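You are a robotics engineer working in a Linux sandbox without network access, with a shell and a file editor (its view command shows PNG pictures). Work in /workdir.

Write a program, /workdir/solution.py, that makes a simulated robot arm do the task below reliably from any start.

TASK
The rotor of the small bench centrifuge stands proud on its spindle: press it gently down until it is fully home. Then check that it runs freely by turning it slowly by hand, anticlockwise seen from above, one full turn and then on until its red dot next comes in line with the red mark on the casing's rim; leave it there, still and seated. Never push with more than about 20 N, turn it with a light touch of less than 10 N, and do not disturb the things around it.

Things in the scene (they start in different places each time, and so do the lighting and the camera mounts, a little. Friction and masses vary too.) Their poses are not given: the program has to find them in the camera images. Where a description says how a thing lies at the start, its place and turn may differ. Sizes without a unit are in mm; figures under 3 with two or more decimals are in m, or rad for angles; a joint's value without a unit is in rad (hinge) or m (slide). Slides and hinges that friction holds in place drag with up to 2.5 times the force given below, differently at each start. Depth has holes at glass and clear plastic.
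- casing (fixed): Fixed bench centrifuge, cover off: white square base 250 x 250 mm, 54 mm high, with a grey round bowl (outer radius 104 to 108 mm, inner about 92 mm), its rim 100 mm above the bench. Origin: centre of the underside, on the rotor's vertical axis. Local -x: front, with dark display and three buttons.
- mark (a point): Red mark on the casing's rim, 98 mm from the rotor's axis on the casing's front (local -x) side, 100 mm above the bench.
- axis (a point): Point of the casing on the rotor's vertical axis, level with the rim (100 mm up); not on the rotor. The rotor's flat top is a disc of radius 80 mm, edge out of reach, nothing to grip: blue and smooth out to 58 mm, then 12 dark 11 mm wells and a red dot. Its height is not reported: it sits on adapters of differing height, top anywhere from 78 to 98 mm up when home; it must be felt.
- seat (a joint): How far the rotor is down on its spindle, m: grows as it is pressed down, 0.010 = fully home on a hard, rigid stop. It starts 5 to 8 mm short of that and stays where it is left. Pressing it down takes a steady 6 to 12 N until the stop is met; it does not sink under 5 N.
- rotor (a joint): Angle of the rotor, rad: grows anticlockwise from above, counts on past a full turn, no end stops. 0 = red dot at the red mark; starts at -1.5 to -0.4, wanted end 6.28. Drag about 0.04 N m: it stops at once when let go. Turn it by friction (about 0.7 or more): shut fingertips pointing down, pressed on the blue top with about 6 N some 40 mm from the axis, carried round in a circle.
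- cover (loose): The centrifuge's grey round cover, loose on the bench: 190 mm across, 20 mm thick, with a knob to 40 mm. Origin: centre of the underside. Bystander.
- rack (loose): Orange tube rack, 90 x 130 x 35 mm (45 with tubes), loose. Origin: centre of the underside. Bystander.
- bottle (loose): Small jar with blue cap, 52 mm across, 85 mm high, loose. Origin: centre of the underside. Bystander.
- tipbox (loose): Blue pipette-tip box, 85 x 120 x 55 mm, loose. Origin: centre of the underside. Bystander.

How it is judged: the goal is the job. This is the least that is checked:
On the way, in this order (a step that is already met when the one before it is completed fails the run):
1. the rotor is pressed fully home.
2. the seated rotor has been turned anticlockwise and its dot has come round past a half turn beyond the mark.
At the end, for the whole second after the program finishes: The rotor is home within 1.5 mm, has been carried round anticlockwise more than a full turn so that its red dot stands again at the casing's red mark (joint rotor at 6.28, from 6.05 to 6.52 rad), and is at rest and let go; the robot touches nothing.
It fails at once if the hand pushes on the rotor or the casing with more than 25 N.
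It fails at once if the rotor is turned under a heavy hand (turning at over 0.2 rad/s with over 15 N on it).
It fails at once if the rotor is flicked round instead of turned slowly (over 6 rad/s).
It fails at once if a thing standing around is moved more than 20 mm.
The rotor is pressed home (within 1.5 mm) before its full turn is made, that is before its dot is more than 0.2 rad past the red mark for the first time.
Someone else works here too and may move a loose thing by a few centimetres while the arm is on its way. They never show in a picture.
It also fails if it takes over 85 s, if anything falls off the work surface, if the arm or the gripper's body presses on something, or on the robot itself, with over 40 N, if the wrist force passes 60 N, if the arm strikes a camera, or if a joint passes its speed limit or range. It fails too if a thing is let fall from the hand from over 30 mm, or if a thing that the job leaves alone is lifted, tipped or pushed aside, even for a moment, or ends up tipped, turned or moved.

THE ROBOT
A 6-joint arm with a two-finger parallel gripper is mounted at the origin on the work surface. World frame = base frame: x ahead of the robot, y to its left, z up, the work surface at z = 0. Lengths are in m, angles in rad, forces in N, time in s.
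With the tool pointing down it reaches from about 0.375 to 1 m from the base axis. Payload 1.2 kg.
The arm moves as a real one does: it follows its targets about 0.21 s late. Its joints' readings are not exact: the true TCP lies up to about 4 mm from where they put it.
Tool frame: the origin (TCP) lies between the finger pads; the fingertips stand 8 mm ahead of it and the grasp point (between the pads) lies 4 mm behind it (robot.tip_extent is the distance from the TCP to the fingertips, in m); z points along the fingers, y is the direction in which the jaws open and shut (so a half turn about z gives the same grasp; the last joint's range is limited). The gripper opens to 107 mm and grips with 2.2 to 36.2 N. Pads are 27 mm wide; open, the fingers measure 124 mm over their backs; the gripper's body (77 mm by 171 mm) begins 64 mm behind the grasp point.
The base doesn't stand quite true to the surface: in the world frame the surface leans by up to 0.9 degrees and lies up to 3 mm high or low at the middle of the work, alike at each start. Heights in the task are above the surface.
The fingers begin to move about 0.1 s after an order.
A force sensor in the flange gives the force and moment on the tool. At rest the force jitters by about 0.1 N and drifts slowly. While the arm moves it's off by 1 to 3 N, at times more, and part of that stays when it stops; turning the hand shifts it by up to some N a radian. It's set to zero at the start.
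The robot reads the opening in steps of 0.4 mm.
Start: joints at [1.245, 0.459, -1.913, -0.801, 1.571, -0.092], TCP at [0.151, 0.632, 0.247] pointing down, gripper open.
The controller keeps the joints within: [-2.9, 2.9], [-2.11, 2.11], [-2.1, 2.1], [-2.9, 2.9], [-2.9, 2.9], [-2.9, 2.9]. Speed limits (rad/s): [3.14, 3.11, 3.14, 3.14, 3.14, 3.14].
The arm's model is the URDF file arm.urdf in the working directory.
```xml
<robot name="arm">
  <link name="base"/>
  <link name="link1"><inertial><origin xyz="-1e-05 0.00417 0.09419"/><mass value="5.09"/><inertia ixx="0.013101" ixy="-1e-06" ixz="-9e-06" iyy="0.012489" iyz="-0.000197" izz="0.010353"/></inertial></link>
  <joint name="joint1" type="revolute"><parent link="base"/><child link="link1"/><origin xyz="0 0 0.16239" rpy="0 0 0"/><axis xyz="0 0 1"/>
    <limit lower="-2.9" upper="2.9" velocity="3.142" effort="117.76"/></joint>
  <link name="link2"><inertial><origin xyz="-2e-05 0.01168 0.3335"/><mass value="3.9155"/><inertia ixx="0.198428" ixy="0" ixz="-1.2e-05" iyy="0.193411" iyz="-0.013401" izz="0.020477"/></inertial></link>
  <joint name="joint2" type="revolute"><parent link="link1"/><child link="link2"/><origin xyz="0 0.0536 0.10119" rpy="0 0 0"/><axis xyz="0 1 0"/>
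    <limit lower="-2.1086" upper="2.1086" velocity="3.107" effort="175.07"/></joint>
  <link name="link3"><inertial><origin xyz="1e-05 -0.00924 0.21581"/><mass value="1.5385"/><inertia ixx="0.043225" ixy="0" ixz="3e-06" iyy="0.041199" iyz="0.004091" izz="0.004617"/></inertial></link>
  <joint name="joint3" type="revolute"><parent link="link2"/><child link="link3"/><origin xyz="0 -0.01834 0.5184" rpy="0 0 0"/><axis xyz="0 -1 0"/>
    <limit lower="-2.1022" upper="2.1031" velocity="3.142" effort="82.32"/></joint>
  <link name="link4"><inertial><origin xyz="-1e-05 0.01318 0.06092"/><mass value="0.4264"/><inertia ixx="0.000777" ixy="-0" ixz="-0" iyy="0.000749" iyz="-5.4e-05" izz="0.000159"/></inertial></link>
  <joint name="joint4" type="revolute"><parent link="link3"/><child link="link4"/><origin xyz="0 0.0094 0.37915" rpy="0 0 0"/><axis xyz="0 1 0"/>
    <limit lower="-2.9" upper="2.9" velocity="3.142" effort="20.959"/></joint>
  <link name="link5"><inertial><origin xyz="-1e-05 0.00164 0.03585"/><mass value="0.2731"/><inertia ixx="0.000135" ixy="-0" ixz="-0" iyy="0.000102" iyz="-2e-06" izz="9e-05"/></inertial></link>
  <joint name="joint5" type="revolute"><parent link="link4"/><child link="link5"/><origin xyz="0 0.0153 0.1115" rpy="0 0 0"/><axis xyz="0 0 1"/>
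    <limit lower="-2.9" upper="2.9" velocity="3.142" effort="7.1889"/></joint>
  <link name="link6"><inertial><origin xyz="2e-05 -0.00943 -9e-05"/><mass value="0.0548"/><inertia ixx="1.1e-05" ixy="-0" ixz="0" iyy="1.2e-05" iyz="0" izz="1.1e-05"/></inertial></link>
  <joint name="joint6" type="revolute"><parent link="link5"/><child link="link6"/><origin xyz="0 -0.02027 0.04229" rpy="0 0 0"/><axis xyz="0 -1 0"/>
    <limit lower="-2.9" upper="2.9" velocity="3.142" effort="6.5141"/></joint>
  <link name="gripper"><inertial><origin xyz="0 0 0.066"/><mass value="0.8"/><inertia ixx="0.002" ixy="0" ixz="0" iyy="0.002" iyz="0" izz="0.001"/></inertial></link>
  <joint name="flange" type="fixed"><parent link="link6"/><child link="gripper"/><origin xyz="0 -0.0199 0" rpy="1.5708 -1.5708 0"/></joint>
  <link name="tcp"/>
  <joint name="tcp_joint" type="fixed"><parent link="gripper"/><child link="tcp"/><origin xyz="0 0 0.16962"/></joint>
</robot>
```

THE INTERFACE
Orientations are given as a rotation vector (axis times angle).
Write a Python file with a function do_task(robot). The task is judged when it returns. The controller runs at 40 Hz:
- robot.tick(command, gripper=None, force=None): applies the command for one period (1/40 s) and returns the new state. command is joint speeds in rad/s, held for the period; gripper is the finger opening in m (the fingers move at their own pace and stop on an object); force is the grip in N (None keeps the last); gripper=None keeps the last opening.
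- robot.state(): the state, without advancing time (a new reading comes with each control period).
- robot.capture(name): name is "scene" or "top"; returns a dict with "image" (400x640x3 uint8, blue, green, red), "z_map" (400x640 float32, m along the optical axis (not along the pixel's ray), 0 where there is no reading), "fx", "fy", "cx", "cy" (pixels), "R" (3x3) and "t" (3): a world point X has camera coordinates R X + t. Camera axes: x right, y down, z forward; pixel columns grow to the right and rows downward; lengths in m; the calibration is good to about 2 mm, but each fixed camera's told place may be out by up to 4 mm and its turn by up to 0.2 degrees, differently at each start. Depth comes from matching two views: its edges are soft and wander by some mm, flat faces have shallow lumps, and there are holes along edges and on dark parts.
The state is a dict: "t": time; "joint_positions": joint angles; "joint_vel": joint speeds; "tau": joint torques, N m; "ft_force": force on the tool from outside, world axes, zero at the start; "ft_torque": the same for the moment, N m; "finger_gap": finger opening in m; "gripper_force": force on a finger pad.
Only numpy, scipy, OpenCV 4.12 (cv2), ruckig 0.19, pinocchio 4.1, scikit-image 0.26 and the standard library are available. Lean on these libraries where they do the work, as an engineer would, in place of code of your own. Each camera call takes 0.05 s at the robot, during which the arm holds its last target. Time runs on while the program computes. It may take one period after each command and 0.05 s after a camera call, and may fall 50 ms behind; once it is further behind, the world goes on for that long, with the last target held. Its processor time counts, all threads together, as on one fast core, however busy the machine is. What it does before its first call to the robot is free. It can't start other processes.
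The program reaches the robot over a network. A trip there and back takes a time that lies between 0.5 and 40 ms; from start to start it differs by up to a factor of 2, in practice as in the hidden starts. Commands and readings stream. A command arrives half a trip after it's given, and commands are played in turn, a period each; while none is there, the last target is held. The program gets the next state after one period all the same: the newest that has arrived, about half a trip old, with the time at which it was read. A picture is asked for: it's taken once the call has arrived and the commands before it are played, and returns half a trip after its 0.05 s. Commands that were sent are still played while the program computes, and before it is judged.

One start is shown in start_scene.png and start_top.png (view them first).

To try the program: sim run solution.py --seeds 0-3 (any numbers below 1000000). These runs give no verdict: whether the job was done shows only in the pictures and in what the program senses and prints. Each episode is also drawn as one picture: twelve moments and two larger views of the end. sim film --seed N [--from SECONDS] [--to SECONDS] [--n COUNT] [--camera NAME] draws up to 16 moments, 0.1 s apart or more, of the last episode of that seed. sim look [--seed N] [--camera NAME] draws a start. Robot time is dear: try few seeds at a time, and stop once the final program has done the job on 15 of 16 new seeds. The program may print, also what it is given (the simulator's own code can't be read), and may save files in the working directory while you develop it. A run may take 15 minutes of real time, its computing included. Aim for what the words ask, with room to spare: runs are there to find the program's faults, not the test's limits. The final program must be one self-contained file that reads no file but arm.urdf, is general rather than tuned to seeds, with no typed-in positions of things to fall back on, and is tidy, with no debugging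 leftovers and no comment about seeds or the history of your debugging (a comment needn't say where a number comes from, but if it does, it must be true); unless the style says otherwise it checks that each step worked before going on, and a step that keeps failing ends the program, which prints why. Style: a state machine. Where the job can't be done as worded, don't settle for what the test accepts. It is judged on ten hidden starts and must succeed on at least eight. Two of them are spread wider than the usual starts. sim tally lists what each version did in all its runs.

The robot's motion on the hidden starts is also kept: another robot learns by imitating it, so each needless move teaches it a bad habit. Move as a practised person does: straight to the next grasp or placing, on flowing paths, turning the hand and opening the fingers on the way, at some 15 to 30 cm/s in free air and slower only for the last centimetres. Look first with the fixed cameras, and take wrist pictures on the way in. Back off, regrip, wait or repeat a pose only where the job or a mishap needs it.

View /workdir/start_scene.png

View /workdir/start_top.png

```bash
cd /workdir; ls -la; sim --help; cat arm.urdf | head -5; nproc
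```

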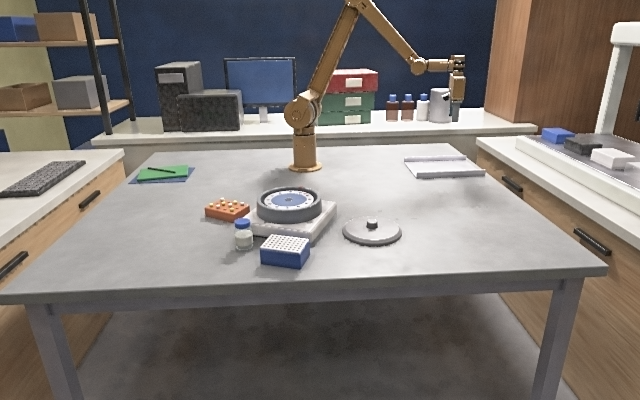

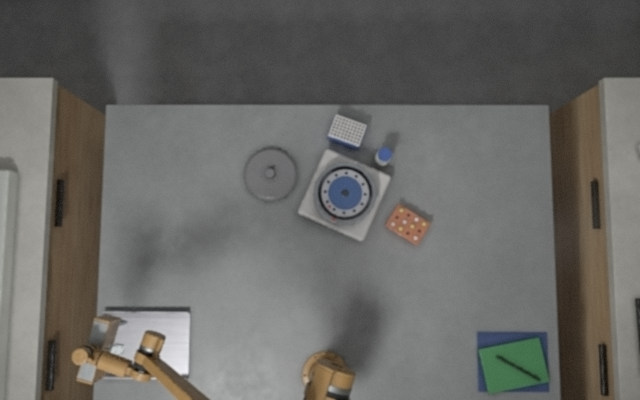

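```text
total 644
drwxr-xr-x  3 agent agent   4096 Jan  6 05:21 .
drwxr-xr-x 23 root  root    4096 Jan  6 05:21 ..
-rw-r--r--  1 agent agent   3038 Jan  1  1970 arm.urdf
drwxr-xr-x  2 agent agent   4096 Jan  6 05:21 pics
-rw-r--r--  1 agent agent 343600 Jan  1  1970 start_scene.png
-rw-r--r--  1 agent agent 297404 Jan  1  1970 start_top.png
usage: sim [-h] {run,look,film,tally} ...

positional arguments:
  {run,look,film,tally}

options:
  -h, --help            show this help message and exit
<robot name="arm">
  <link name="base"/>
  <link name="link1"><inertial><origin xyz="-1e-05 0.00417 0.09419"/><mass value="5.09"/><inertia ixx="0.013101" ixy="-1e-06" ixz="-9e-06" iyy="0.012489" iyz="-0.000197" izz="0.010353"/></inertial></link>
  <joint name="joint1" type="revolute"><parent link="base"/><child link="link1"/><origin xyz="0 0 0.16239" rpy="0 0 0"/><axis xyz="0 0 1"/>
    <limit lower="-2.9" upper="2.9" velocity="3.142" effort="117.76"/></joint>
4
```

```bash
cd /workdir; for c in run look film tally; do sim $c --help; done; ls pics; python3 -c "
import cv2
a=cv2.imread('start_top.png')[140:250,290:400];b=cv2.imread('start_scene.png')[160:270,235:345]
import numpy as np
cv2.imwrite('z.png',cv2.resize(np.hstack([a,b]),None,fx=7,fy=7,interpolation=cv2.INTER_NEAREST))"
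```

View /workdir/z.png

```text
usage: sim run [-h] [--seeds SEEDS] [--film] program

positional arguments:
  program

options:
  -h, --help     show this help message and exit
  --seeds SEEDS
  --film
usage: sim look [-h] [--seed SEED] [--camera CAMERA]

options:
  -h, --help       show this help message and exit
  --seed SEED
  --camera CAMERA
usage: sim film [-h] [--seed SEED] [--from START] [--to STOP] [--n N]
                [--camera CAMERA]

options:
  -h, --help       show this help message and exit
  --seed SEED
  --from START
  --to STOP
  --n N
  --camera CAMERA
usage: sim tally [-h] [program]

positional arguments:
  program

options:
  -h, --help  show this help message and exit
```

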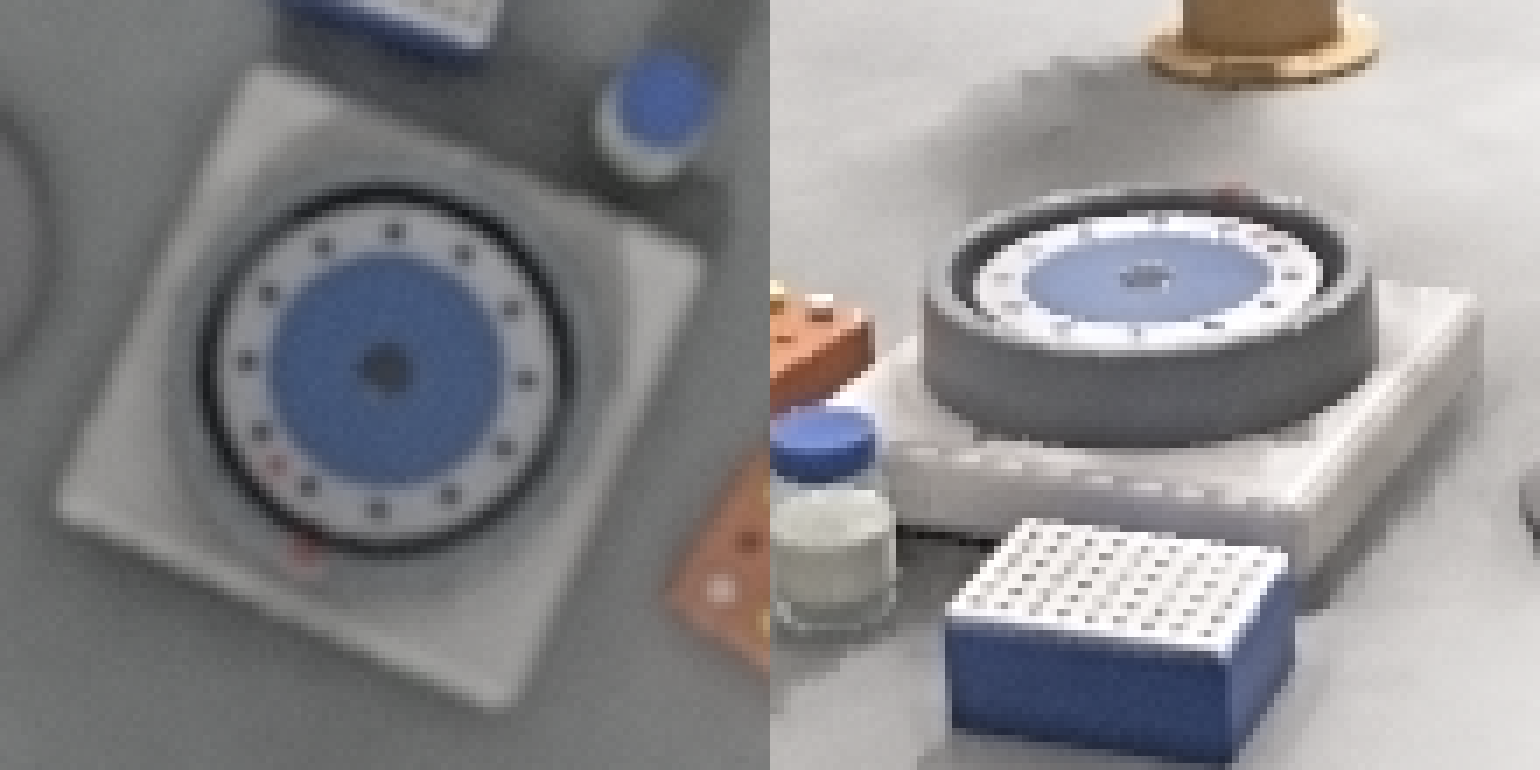

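```bash
cd /workdir; mkdir -p data; cat > grab.py <<'E'
import numpy as np, pickle, time
def do_task(robot):
    s=robot.state()
    d={'s':s,'top':[robot.capture('top') for _ in range(3)],'scene':[robot.capture('scene') for _ in range(2)]}
    print(s, robot.tip_extent, robot.state()['t'], [a for a in dir(robot) if a[0]!='_'])
    pickle.dump(d,open('data/g_%d.pkl'%time.time_ns(),'wb'))
E
time sim run grab.py --seeds 0-9; ls data pics
```

```text
seed 0: ran (1.55 s)
  peaks (forces smoothed over 0.04 s; joint_speed as a share of its limit): {'wrist_N': 0.03, 'joint_speed': 0.0}
  printed:
    {'t': 0.0, 'joint_positions': array([ 1.24459851,  0.45851857, -1.91292899, -0.80004119,  1.57080199,
           -0.09240403]), 'joint_vel': array([ 5.21395148e-04, -2.03466937e-04, -4.27380694e-04, -3.86775443e-04,
           -9.93127855e-05, -4.86778930e-05]), 'tau': array([-3.32464606e-02, -2.30710488e+01,  9.00485083e+00, -1.96423516e+00,
           -4.20026591e-03,  5.49120460e-03]), 'ft_force': array([0., 0., 0.]), 'ft_torque': array([-7.40559219e-05, -1.04199048e-03,  6.30310878e-04]), 'gripper_force': 0.0, 'finger_gap': 0.106774} 0.008 0.25 ['Unreachable', 'capture', 'state', 'tick', 'tip_extent']
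seed 1: ran (1.55 s)
  peaks (forces smoothed over 0.04 s; joint_speed as a share of its limit): {'wrist_N': 0.03, 'joint_speed': 0.0}
  printed:
    {'t': 0.0, 'joint_positions': array([ 1.24460035,  0.45852026, -1.91293156, -0.80004302,  1.57080251,
           -0.09239915]), 'joint_vel': array([ 9.85954097e-05,  9.45773917e-05, -3.37204799e-04, -1.57760955e-04,
            1.07720691e-03,  4.84798282e-04]), 'tau': array([-3.02787572e-02, -2.30889945e+01,  9.01162416e+00, -1.96220279e+00,
            1.09224900e-02,  1.27612662e-02]), 'ft_force': array([0., 0., 0.]), 'ft_torque': array([0.01207726, 0.00805104, 0.00455085]), 'gripper_force': 0.0, 'finger_gap': 0.106774} 0.008 0.25 ['Unreachable', 'capture', 'state', 'tick', 'tip_extent']
seed 2: ran (1.55 s)
  peaks (forces smoothed over 0.04 s; joint_speed as a share of its limit): {'wrist_N': 0.03, 'joint_speed': 0.0}
  printed:
    {'t': 0.0, 'joint_positions': array([ 1.24460284,  0.45852033, -1.91293037, -0.80004136,  1.5708005 ,
           -0.09239767]), 'joint_vel': array([ 2.23512759e-05, -2.87151960e-04,  5.73695111e-04,  8.82807696e-05,
            7.80953976e-04, -4.98245779e-04]), 'tau': array([-3.31972974e-02, -2.31010578e+01,  9.00431601e+00, -1.96450798e+00,
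           -2.95848477e-03, -9.84089298e-03]), 'ft_force': array([0., 0., 0.]), 'ft_torque': array([-0.0001854 ,  0.00175456,  0.0013231 ]), 'gripper_force': 0.0, 'finger_gap': 0.106774} 0.008 0.25 ['Unreachable', 'capture', 'state', 'tick', 'tip_extent']
seed 3: ran (1.55 s)
  peaks (forces smoothed over 0.04 s; joint_speed as a share of its limit): {'wrist_N': 0.03, 'joint_speed': 0.0}
  printed:
    {'t': 0.0, 'joint_positions': array([ 1.24460105,  0.45851999, -1.91293222, -0.80004157,  1.57080499,
           -0.09240012]), 'joint_vel': array([-7.83375305e-05,  2.92281200e-04,  2.51804689e-04,  2.09986870e-04,
            2.89703313e-04, -3.54666842e-04]), 'tau': array([-4.46514248e-02, -2.31213253e+01,  9.00123290e+00, -1.94915444e+00,
            3.49945417e-03, -1.94546710e-03]), 'ft_force': array([0., 0., 0.]), 'ft_torque': array([-0.00950776,  0.00148918,  0.007248  ]), 'gripper_force': 0.0, 'finger_gap': 0.106774} 0.008 0.25 ['Unreachable', 'capture', 'state', 'tick', 'tip_extent']
seed 4: ran (1.55 s)
  peaks (forces smoothed over 0.04 s; joint_speed as a share of its limit): {'wrist_N': 0.03, 'joint_speed': 0.0}
  printed:
    {'t': 0.0, 'joint_positions': array([ 1.24460079,  0.45852034, -1.9129309 , -0.80004009,  1.57080289,
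           -0.09240025]), 'joint_vel': array([ 1.48835848e-04,  1.31579092e-04,  1.09890252e-05, -4.05225889e-04,
            1.28293321e-04,  9.67581418e-05]), 'tau': array([-3.55839612e-02, -2.31116761e+01,  9.00117160e+00, -1.95908092e+00,
           -1.51974062e-02, -7.47181403e-03]), 'ft_force': array([0., 0., 0.]), 'ft_torque': array([ 0.0016866 , -0.00315451,  0.01476155]), 'gripper_force': 0.0, 'finger_gap': 0.106774} 0.008 0.25 ['Unreachable', 'capture', 'state', 'tick', 'tip_extent']
seed 5: ran (1.55 s)
  peaks (forces smoothed over 0.04 s; joint_speed as a share of its limit): {'wrist_N': 0.03, 'joint_speed': 0.0}
  printed:
    {'t': 0.0, 'joint_positions': array([ 1.24460119,  0.45851838, -1.91293137, -0.80004438,  1.57080324,
           -0.09240257]), 'joint_vel': array([ 3.81794081e-04,  6.32060381e-04, -1.13181256e-04, -6.78013369e-04,
            5.98920841e-04, -5.82909632e-05]), 'tau': array([-3.42302894e-02, -2.31367584e+01,  8.98746423e+00, -1.95277325e+00,
           -1.88704663e-02,  6.38843419e-03]), 'ft_force': array([0., 0., 0.]), 'ft_torque': array([-0.01420638, -0.00499654, -0.001212  ]), 'gripper_force': 0.0, 'finger_gap': 0.106774} 0.008 0.25 ['Unreachable', 'capture', 'state', 'tick', 'tip_extent']
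seed 6: ran (1.55 s)
  peaks (forces smoothed over 0.04 s; joint_speed as a share of its limit): {'wrist_N': 0.03, 'joint_speed': 0.0}
  printed:
    {'t': 0.0, 'joint_positions': array([ 1.24459834,  0.45851808, -1.91293144, -0.80004236,  1.57079989,
           -0.09239799]), 'joint_vel': array([-0.00011486,  0.00051393,  0.00022994, -0.0004535 ,  0.00021461,
            0.00014237]), 'tau': array([-3.98394894e-02, -2.31131205e+01,  9.00341055e+00, -1.94625608e+00,
            1.01388370e-02,  6.13659324e-03]), 'ft_force': array([0., 0., 0.]), 'ft_torque': array([ 0.00175714, -0.00950713,  0.00655552]), 'gripper_force': 0.0, 'finger_gap': 0.106774} 0.008 0.25 ['Unreachable', 'capture', 'state', 'tick', 'tip_extent']
seed 7: ran (1.55 s)
  peaks (forces smoothed over 0.04 s; joint_speed as a share of its limit): {'wrist_N': 0.03, 'joint_speed': 0.0}
  printed:
    {'t': 0.0, 'joint_positions': array([ 1.24459902,  0.4585204 , -1.91293183, -0.80004509,  1.57080291,
           -0.09240197]), 'joint_vel': array([-2.81486643e-05,  9.89480500e-06,  2.17199035e-04, -7.72530624e-05,
            9.17455775e-04, -4.02092565e-04]), 'tau': array([-3.59393146e-02, -2.30976909e+01,  8.99231819e+00, -1.93320476e+00,
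           -1.34446949e-02, -1.90148890e-02]), 'ft_force': array([0., 0., 0.]), 'ft_torque': array([ 0.01120344, -0.00390505, -0.01034418]), 'gripper_force': 0.0, 'finger_gap': 0.106774} 0.008 0.25 ['Unreachable', 'capture', 'state', 'tick', 'tip_extent']
seed 8: ran (1.55 s)
  peaks (forces smoothed over 0.04 s; joint_speed as a share of its limit): {'wrist_N': 0.03, 'joint_speed': 0.0}
  printed:
    {'t': 0.0, 'joint_positions': array([ 1.24460047,  0.45851913, -1.91293473, -0.80004032,  1.57080417,
           -0.09239741]), 'joint_vel': array([ 4.33663450e-06,  1.84878897e-04,  2.13908631e-04, -1.23999406e-04,
            4.22772240e-04,  1.00479216e-04]), 'tau': array([-3.79962691e-02, -2.31241261e+01,  8.98092898e+00, -1.93362045e+00,
           -1.68923845e-02, -4.79316974e-03]), 'ft_force': array([0., 0., 0.]), 'ft_torque': array([-0.01065024,  0.00372995,  0.00226164]), 'gripper_force': 0.0, 'finger_gap': 0.106774} 0.008 0.25 ['Unreachable', 'capture', 'state', 'tick', 'tip_extent']
seed 9: ran (1.55 s)
  peaks (forces smoothed over 0.04 s; joint_speed as a share of its limit): {'wrist_N': 0.03, 'joint_speed': 0.0}
  printed:
    {'t': 0.0, 'joint_positions': array([ 1.24460269,  0.45851766, -1.91292851, -0.80003807,  1.57079998,
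           -0.0923989 ]), 'joint_vel': array([-2.21070653e-04, -2.06694427e-04,  4.80739964e-06, -1.70739729e-04,
            5.15006834e-04, -3.40955443e-04]), 'tau': array([-4.46022498e-02, -2.31042011e+01,  9.00482554e+00, -1.97136851e+00,
           -1.64053211e-02,  1.79600165e-02]), 'ft_force': array([0., 0., 0.]), 'ft_torque': array([ 0.00230326, -0.00570755, -0.00540052]), 'gripper_force': 0.0, 'finger_gap': 0.106774} 0.008 0.25 ['Unreachable', 'capture', 'state', 'tick', 'tip_extent']
10 run
data:
g_1799212911983037754.pkl
g_1799212911993512652.pkl
g_1799212911993679072.pkl
g_1799212912012350155.pkl
g_1799212914874828333.pkl
g_1799212914923430997.pkl
g_1799212914970832381.pkl
g_1799212914973791503.pkl
g_1799212917148550629.pkl
g_1799212917148902729.pkl

pics:

real	0m8.260s
user	0m0.022s
sys	0m0.004s
```

```bash
cd /workdir; cat > v.py <<'E'
import pickle,glob,cv2,numpy as np
np.set_printoptions(precision=3,suppress=True)
T=[];S=[]
for f in sorted(glob.glob('data/g_*')):
    d=pickle.load(open(f,'rb'))
    for n in('top','scene'):
        c=d[n][0];print(n,c['fx'],c['cx'],c['cy'],-c['R'].T@c['t'],c['R'][2])
    T.append(d['top'][0]['image'][60:330,160:480]);S.append(d['scene'][0]['image'][100:330,160:480])
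cv2.imwrite('z.png',np.vstack([np.hstack(T[:5]),np.hstack(T[5:]),np.hstack(S[:5]),np.hstack(S[5:])]))
E
python3 v.py
```

View /workdir/z.png

```text
top 526.950297737025 311.4245365574212 199.50728649633976 [0.395 0.048 1.854] [ 0.116 -0.005 -0.993]
scene 423.5051228733645 321.4009202108611 190.7350926282891 [ 1.891 -0.045  0.58 ] [-0.93   0.067 -0.361]
top 526.950297737025 311.4245365574212 199.50728649633976 [0.418 0.049 1.858] [ 0.094  0.001 -0.996]
scene 423.5051228733645 321.4009202108611 190.7350926282891 [ 1.908 -0.034  0.606] [-0.925  0.042 -0.377]
top 526.950297737025 311.4245365574212 199.50728649633976 [0.405 0.066 1.857] [ 0.114 -0.022 -0.993]
scene 423.5051228733645 321.4009202108611 190.7350926282891 [ 1.909 -0.018  0.604] [-0.926  0.03  -0.375]
top 526.950297737025 311.4245365574212 199.50728649633976 [0.41  0.038 1.831] [ 0.11  -0.007 -0.994]
scene 423.5051228733645 321.4009202108611 190.7350926282891 [ 1.889 -0.023  0.617] [-0.924  0.045 -0.38 ]
top 526.950297737025 311.4245365574212 199.50728649633976 [0.404 0.06  1.845] [ 0.107 -0.018 -0.994]
scene 423.5051228733645 321.4009202108611 190.7350926282891 [ 1.895 -0.036  0.603] [-0.929  0.049 -0.368]
top 526.950297737025 311.4245365574212 199.50728649633976 [0.432 0.034 1.846] [ 0.099 -0.007 -0.995]
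scene 423.5051228733645 321.4009202108611 190.7350926282891 [ 1.89  -0.03   0.609] [-0.925  0.055 -0.376]
top 526.950297737025 311.4245365574212 199.50728649633976 [0.393 0.039 1.837] [ 0.118  0.005 -0.993]
scene 423.5051228733645 321.4009202108611 190.7350926282891 [ 1.884 -0.042  0.579] [-0.931  0.049 -0.361]
top 526.950297737025 311.4245365574212 199.50728649633976 [0.396 0.035 1.858] [ 0.118  0.004 -0.993]
scene 423.5051228733645 321.4009202108611 190.7350926282891 [ 1.906 -0.008  0.603] [-0.931  0.044 -0.361]
top 526.950297737025 311.4245365574212 199.50728649633976 [0.426 0.058 1.848] [ 0.099 -0.022 -0.995]
scene 423.5051228733645 321.4009202108611 190.7350926282891 [ 1.921 -0.025  0.579] [-0.939  0.037 -0.342]
top 526.950297737025 311.4245365574212 199.50728649633976 [0.403 0.047 1.857] [ 0.116 -0.009 -0.993]
scene 423.5051228733645 321.4009202108611 190.7350926282891 [ 1.898 -0.017  0.59 ] [-0.933  0.047 -0.356]
```

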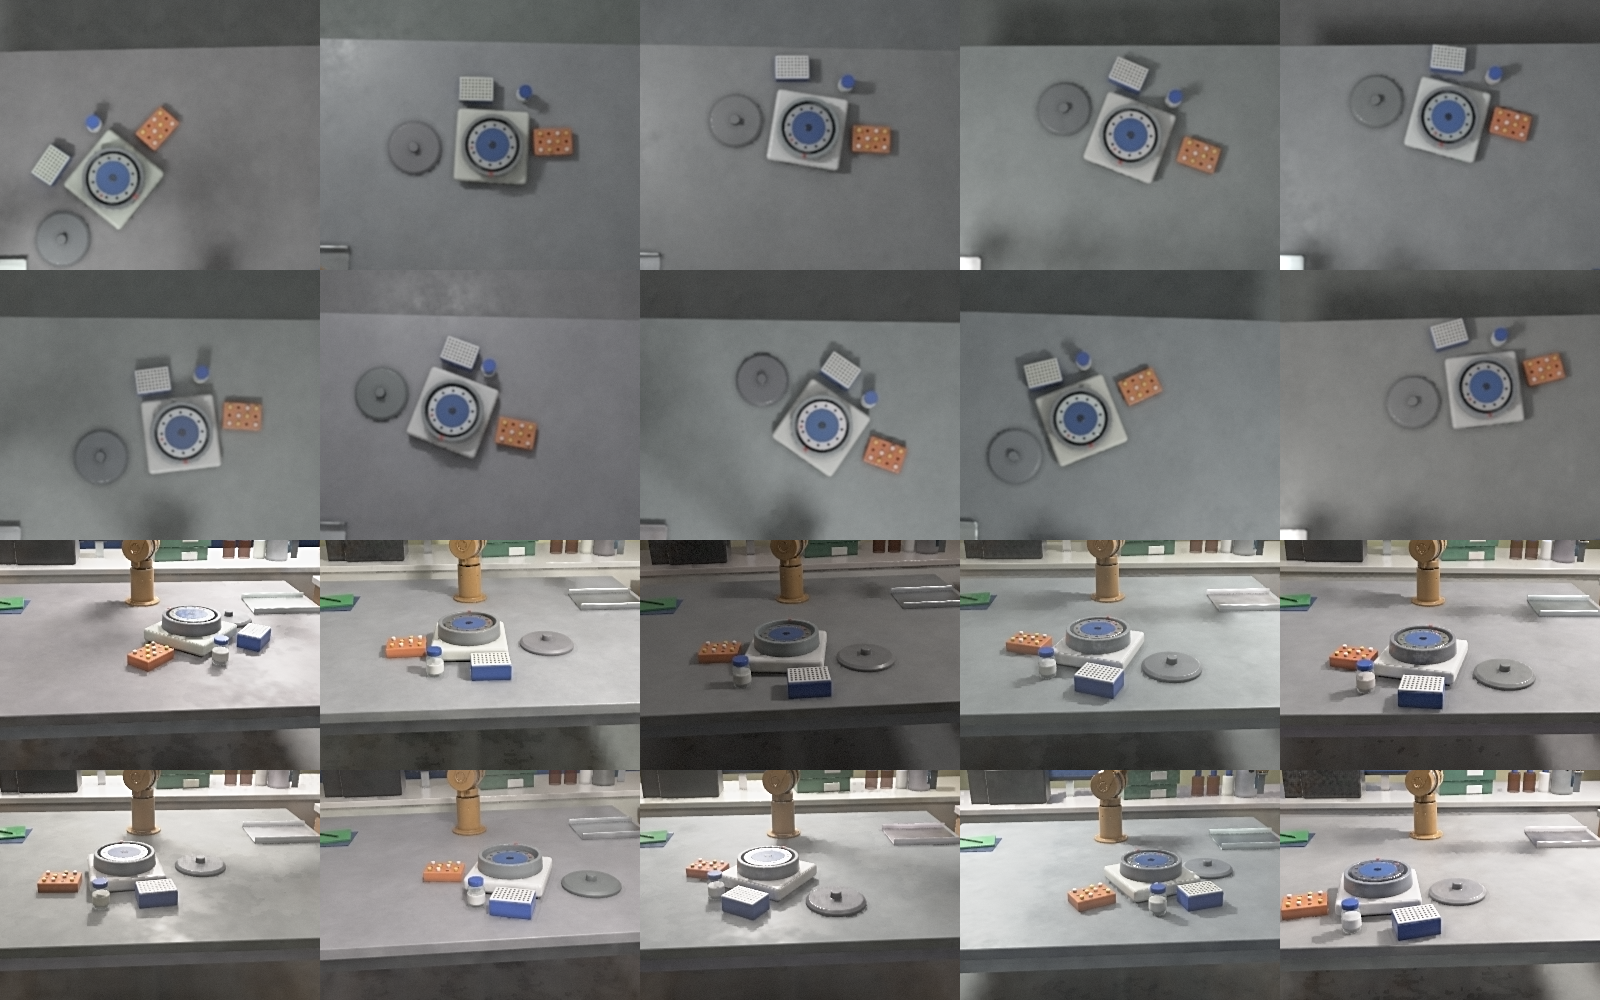

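```bash
cd /workdir; cat > v.py <<'E'
import pickle,glob,cv2,numpy as np
np.set_printoptions(precision=4,suppress=True)
def cloud(c):
    v,u=np.mgrid[:400,:640];z=c['z_map']
    P=np.stack([(u-c['cx'])/c['fx']*z,(v-c['cy'])/c['fy']*z,z],-1)
    return (P-c['t'])@c['R']
def rect(c,img,ctr,h=.13,n=200):
    g=np.linspace(h,-h,n);X,Y=np.meshgrid(g,g,indexing='ij')
    P=np.stack([X+ctr[0],Y+ctr[1],X*0+ctr[2]],-1)@c['R'].T+c['t']
    return cv2.remap(img,(P[...,0]/P[...,2]*c['fx']+c['cx']).astype('f'),(P[...,1]/P[...,2]*c['fy']+c['cy']).astype('f'),cv2.INTER_CUBIC)
cols=[]
if __name__=='__main__':
  for f in sorted(glob.glob('data/g_*')):
    d=pickle.load(open(f,'rb'));c=d['top'][0];W=cloud(c);im=c['image'].astype('f')
    m=((im[...,0]-im[...,2])/(im.sum(-1)+1)>.1)&(W[...,2]>.06)&(W[...,2]<.13)
    n,l,st,ce=cv2.connectedComponentsWithStats(m.astype('u1'));k=1+st[1:,4].argmax()
    ctr=W[l==k].mean(0);print(ctr,W[l==k][:,2].std(),st[1:,4],[cloud(x)[l==k][:,2].mean().round(4) for x in d['top']])
    s=d['scene'][0];Ws=cloud(s);mm=(np.hypot(*(Ws[...,:2]-ctr[:2]).transpose(2,0,1))<.05)&(s['z_map']>0);print('  scene z',np.median(Ws[mm][:,2]),mm.sum())
    Z=cv2.applyColorMap(np.clip((W[...,2]-.04)/.08*255,0,255).astype('u1'),cv2.COLORMAP_JET)
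    r=rect(c,im,ctr);red=np.clip(128+8*(r[...,2]-r[...,1]),0,255)
    cols.append(np.vstack([r.clip(0,255),cv2.merge([red]*3),rect(c,Z,ctr),rect(s,s['image'],ctr)]).astype('u1'))
  cv2.imwrite('z.png',np.hstack(cols))
E
python3 v.py
```

View /workdir/z.png

```text
[0.4754 0.1719 0.1009] 0.005228417244801352 [108 857] [np.float64(0.1009), np.float64(0.1009), np.float64(0.1051)]
  scene z -0.7468929144180012 504
[ 0.569  -0.0192  0.095 ] 0.005043436600303127 [ 82 840] [np.float64(0.095), np.float64(0.1001), np.float64(0.102)]
  scene z -0.7467049606163776 609
[ 0.6491 -0.0293  0.0951] 0.005202371185784331 [104   1 831] [np.float64(0.0951), np.float64(0.105), np.float64(0.1017)]
  scene z -0.7433249257187772 719
[ 0.6194 -0.0363  0.0958] 0.0048521522973487986 [126 838] [np.float64(0.0958), np.float64(0.106), np.float64(0.1041)]
  scene z -0.7352417813886426 715
[ 0.6711 -0.0278  0.0898] 0.005435758482413566 [ 87 864] [np.float64(0.0898), np.float64(0.0972), np.float64(0.0987)]
  scene z 0.09697235104470223 539
[ 0.5335 -0.0789  0.0932] 0.005042897479701372 [103 726] [np.float64(0.0932), np.float64(0.0954), np.float64(0.0998)]
  scene z -0.7506357388825668 594
[0.597  0.1139 0.0779] 0.004513560314397367 [ 94 817] [np.float64(0.0779), np.float64(0.0834), np.float64(0.0839)]
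  scene z -0.7391932353945687 643
[ 0.5534 -0.0586  0.0985] 0.005557372850439539 [124 791] [np.float64(0.0985), np.float64(0.1066), np.float64(0.1098)]
  scene z -0.7392881211801783 576
[0.5693 0.124  0.0981] 0.005293466603731578 [117 837] [np.float64(0.0981), np.float64(0.1101), np.float64(0.1032)]
  scene z -0.7537476484806918 584
[ 0.6844 -0.1548  0.099 ] 0.004794252676117448 [114 814] [np.float64(0.099), np.float64(0.1031), np.float64(0.1088)]
  scene z 0.10037204098569803 345
```

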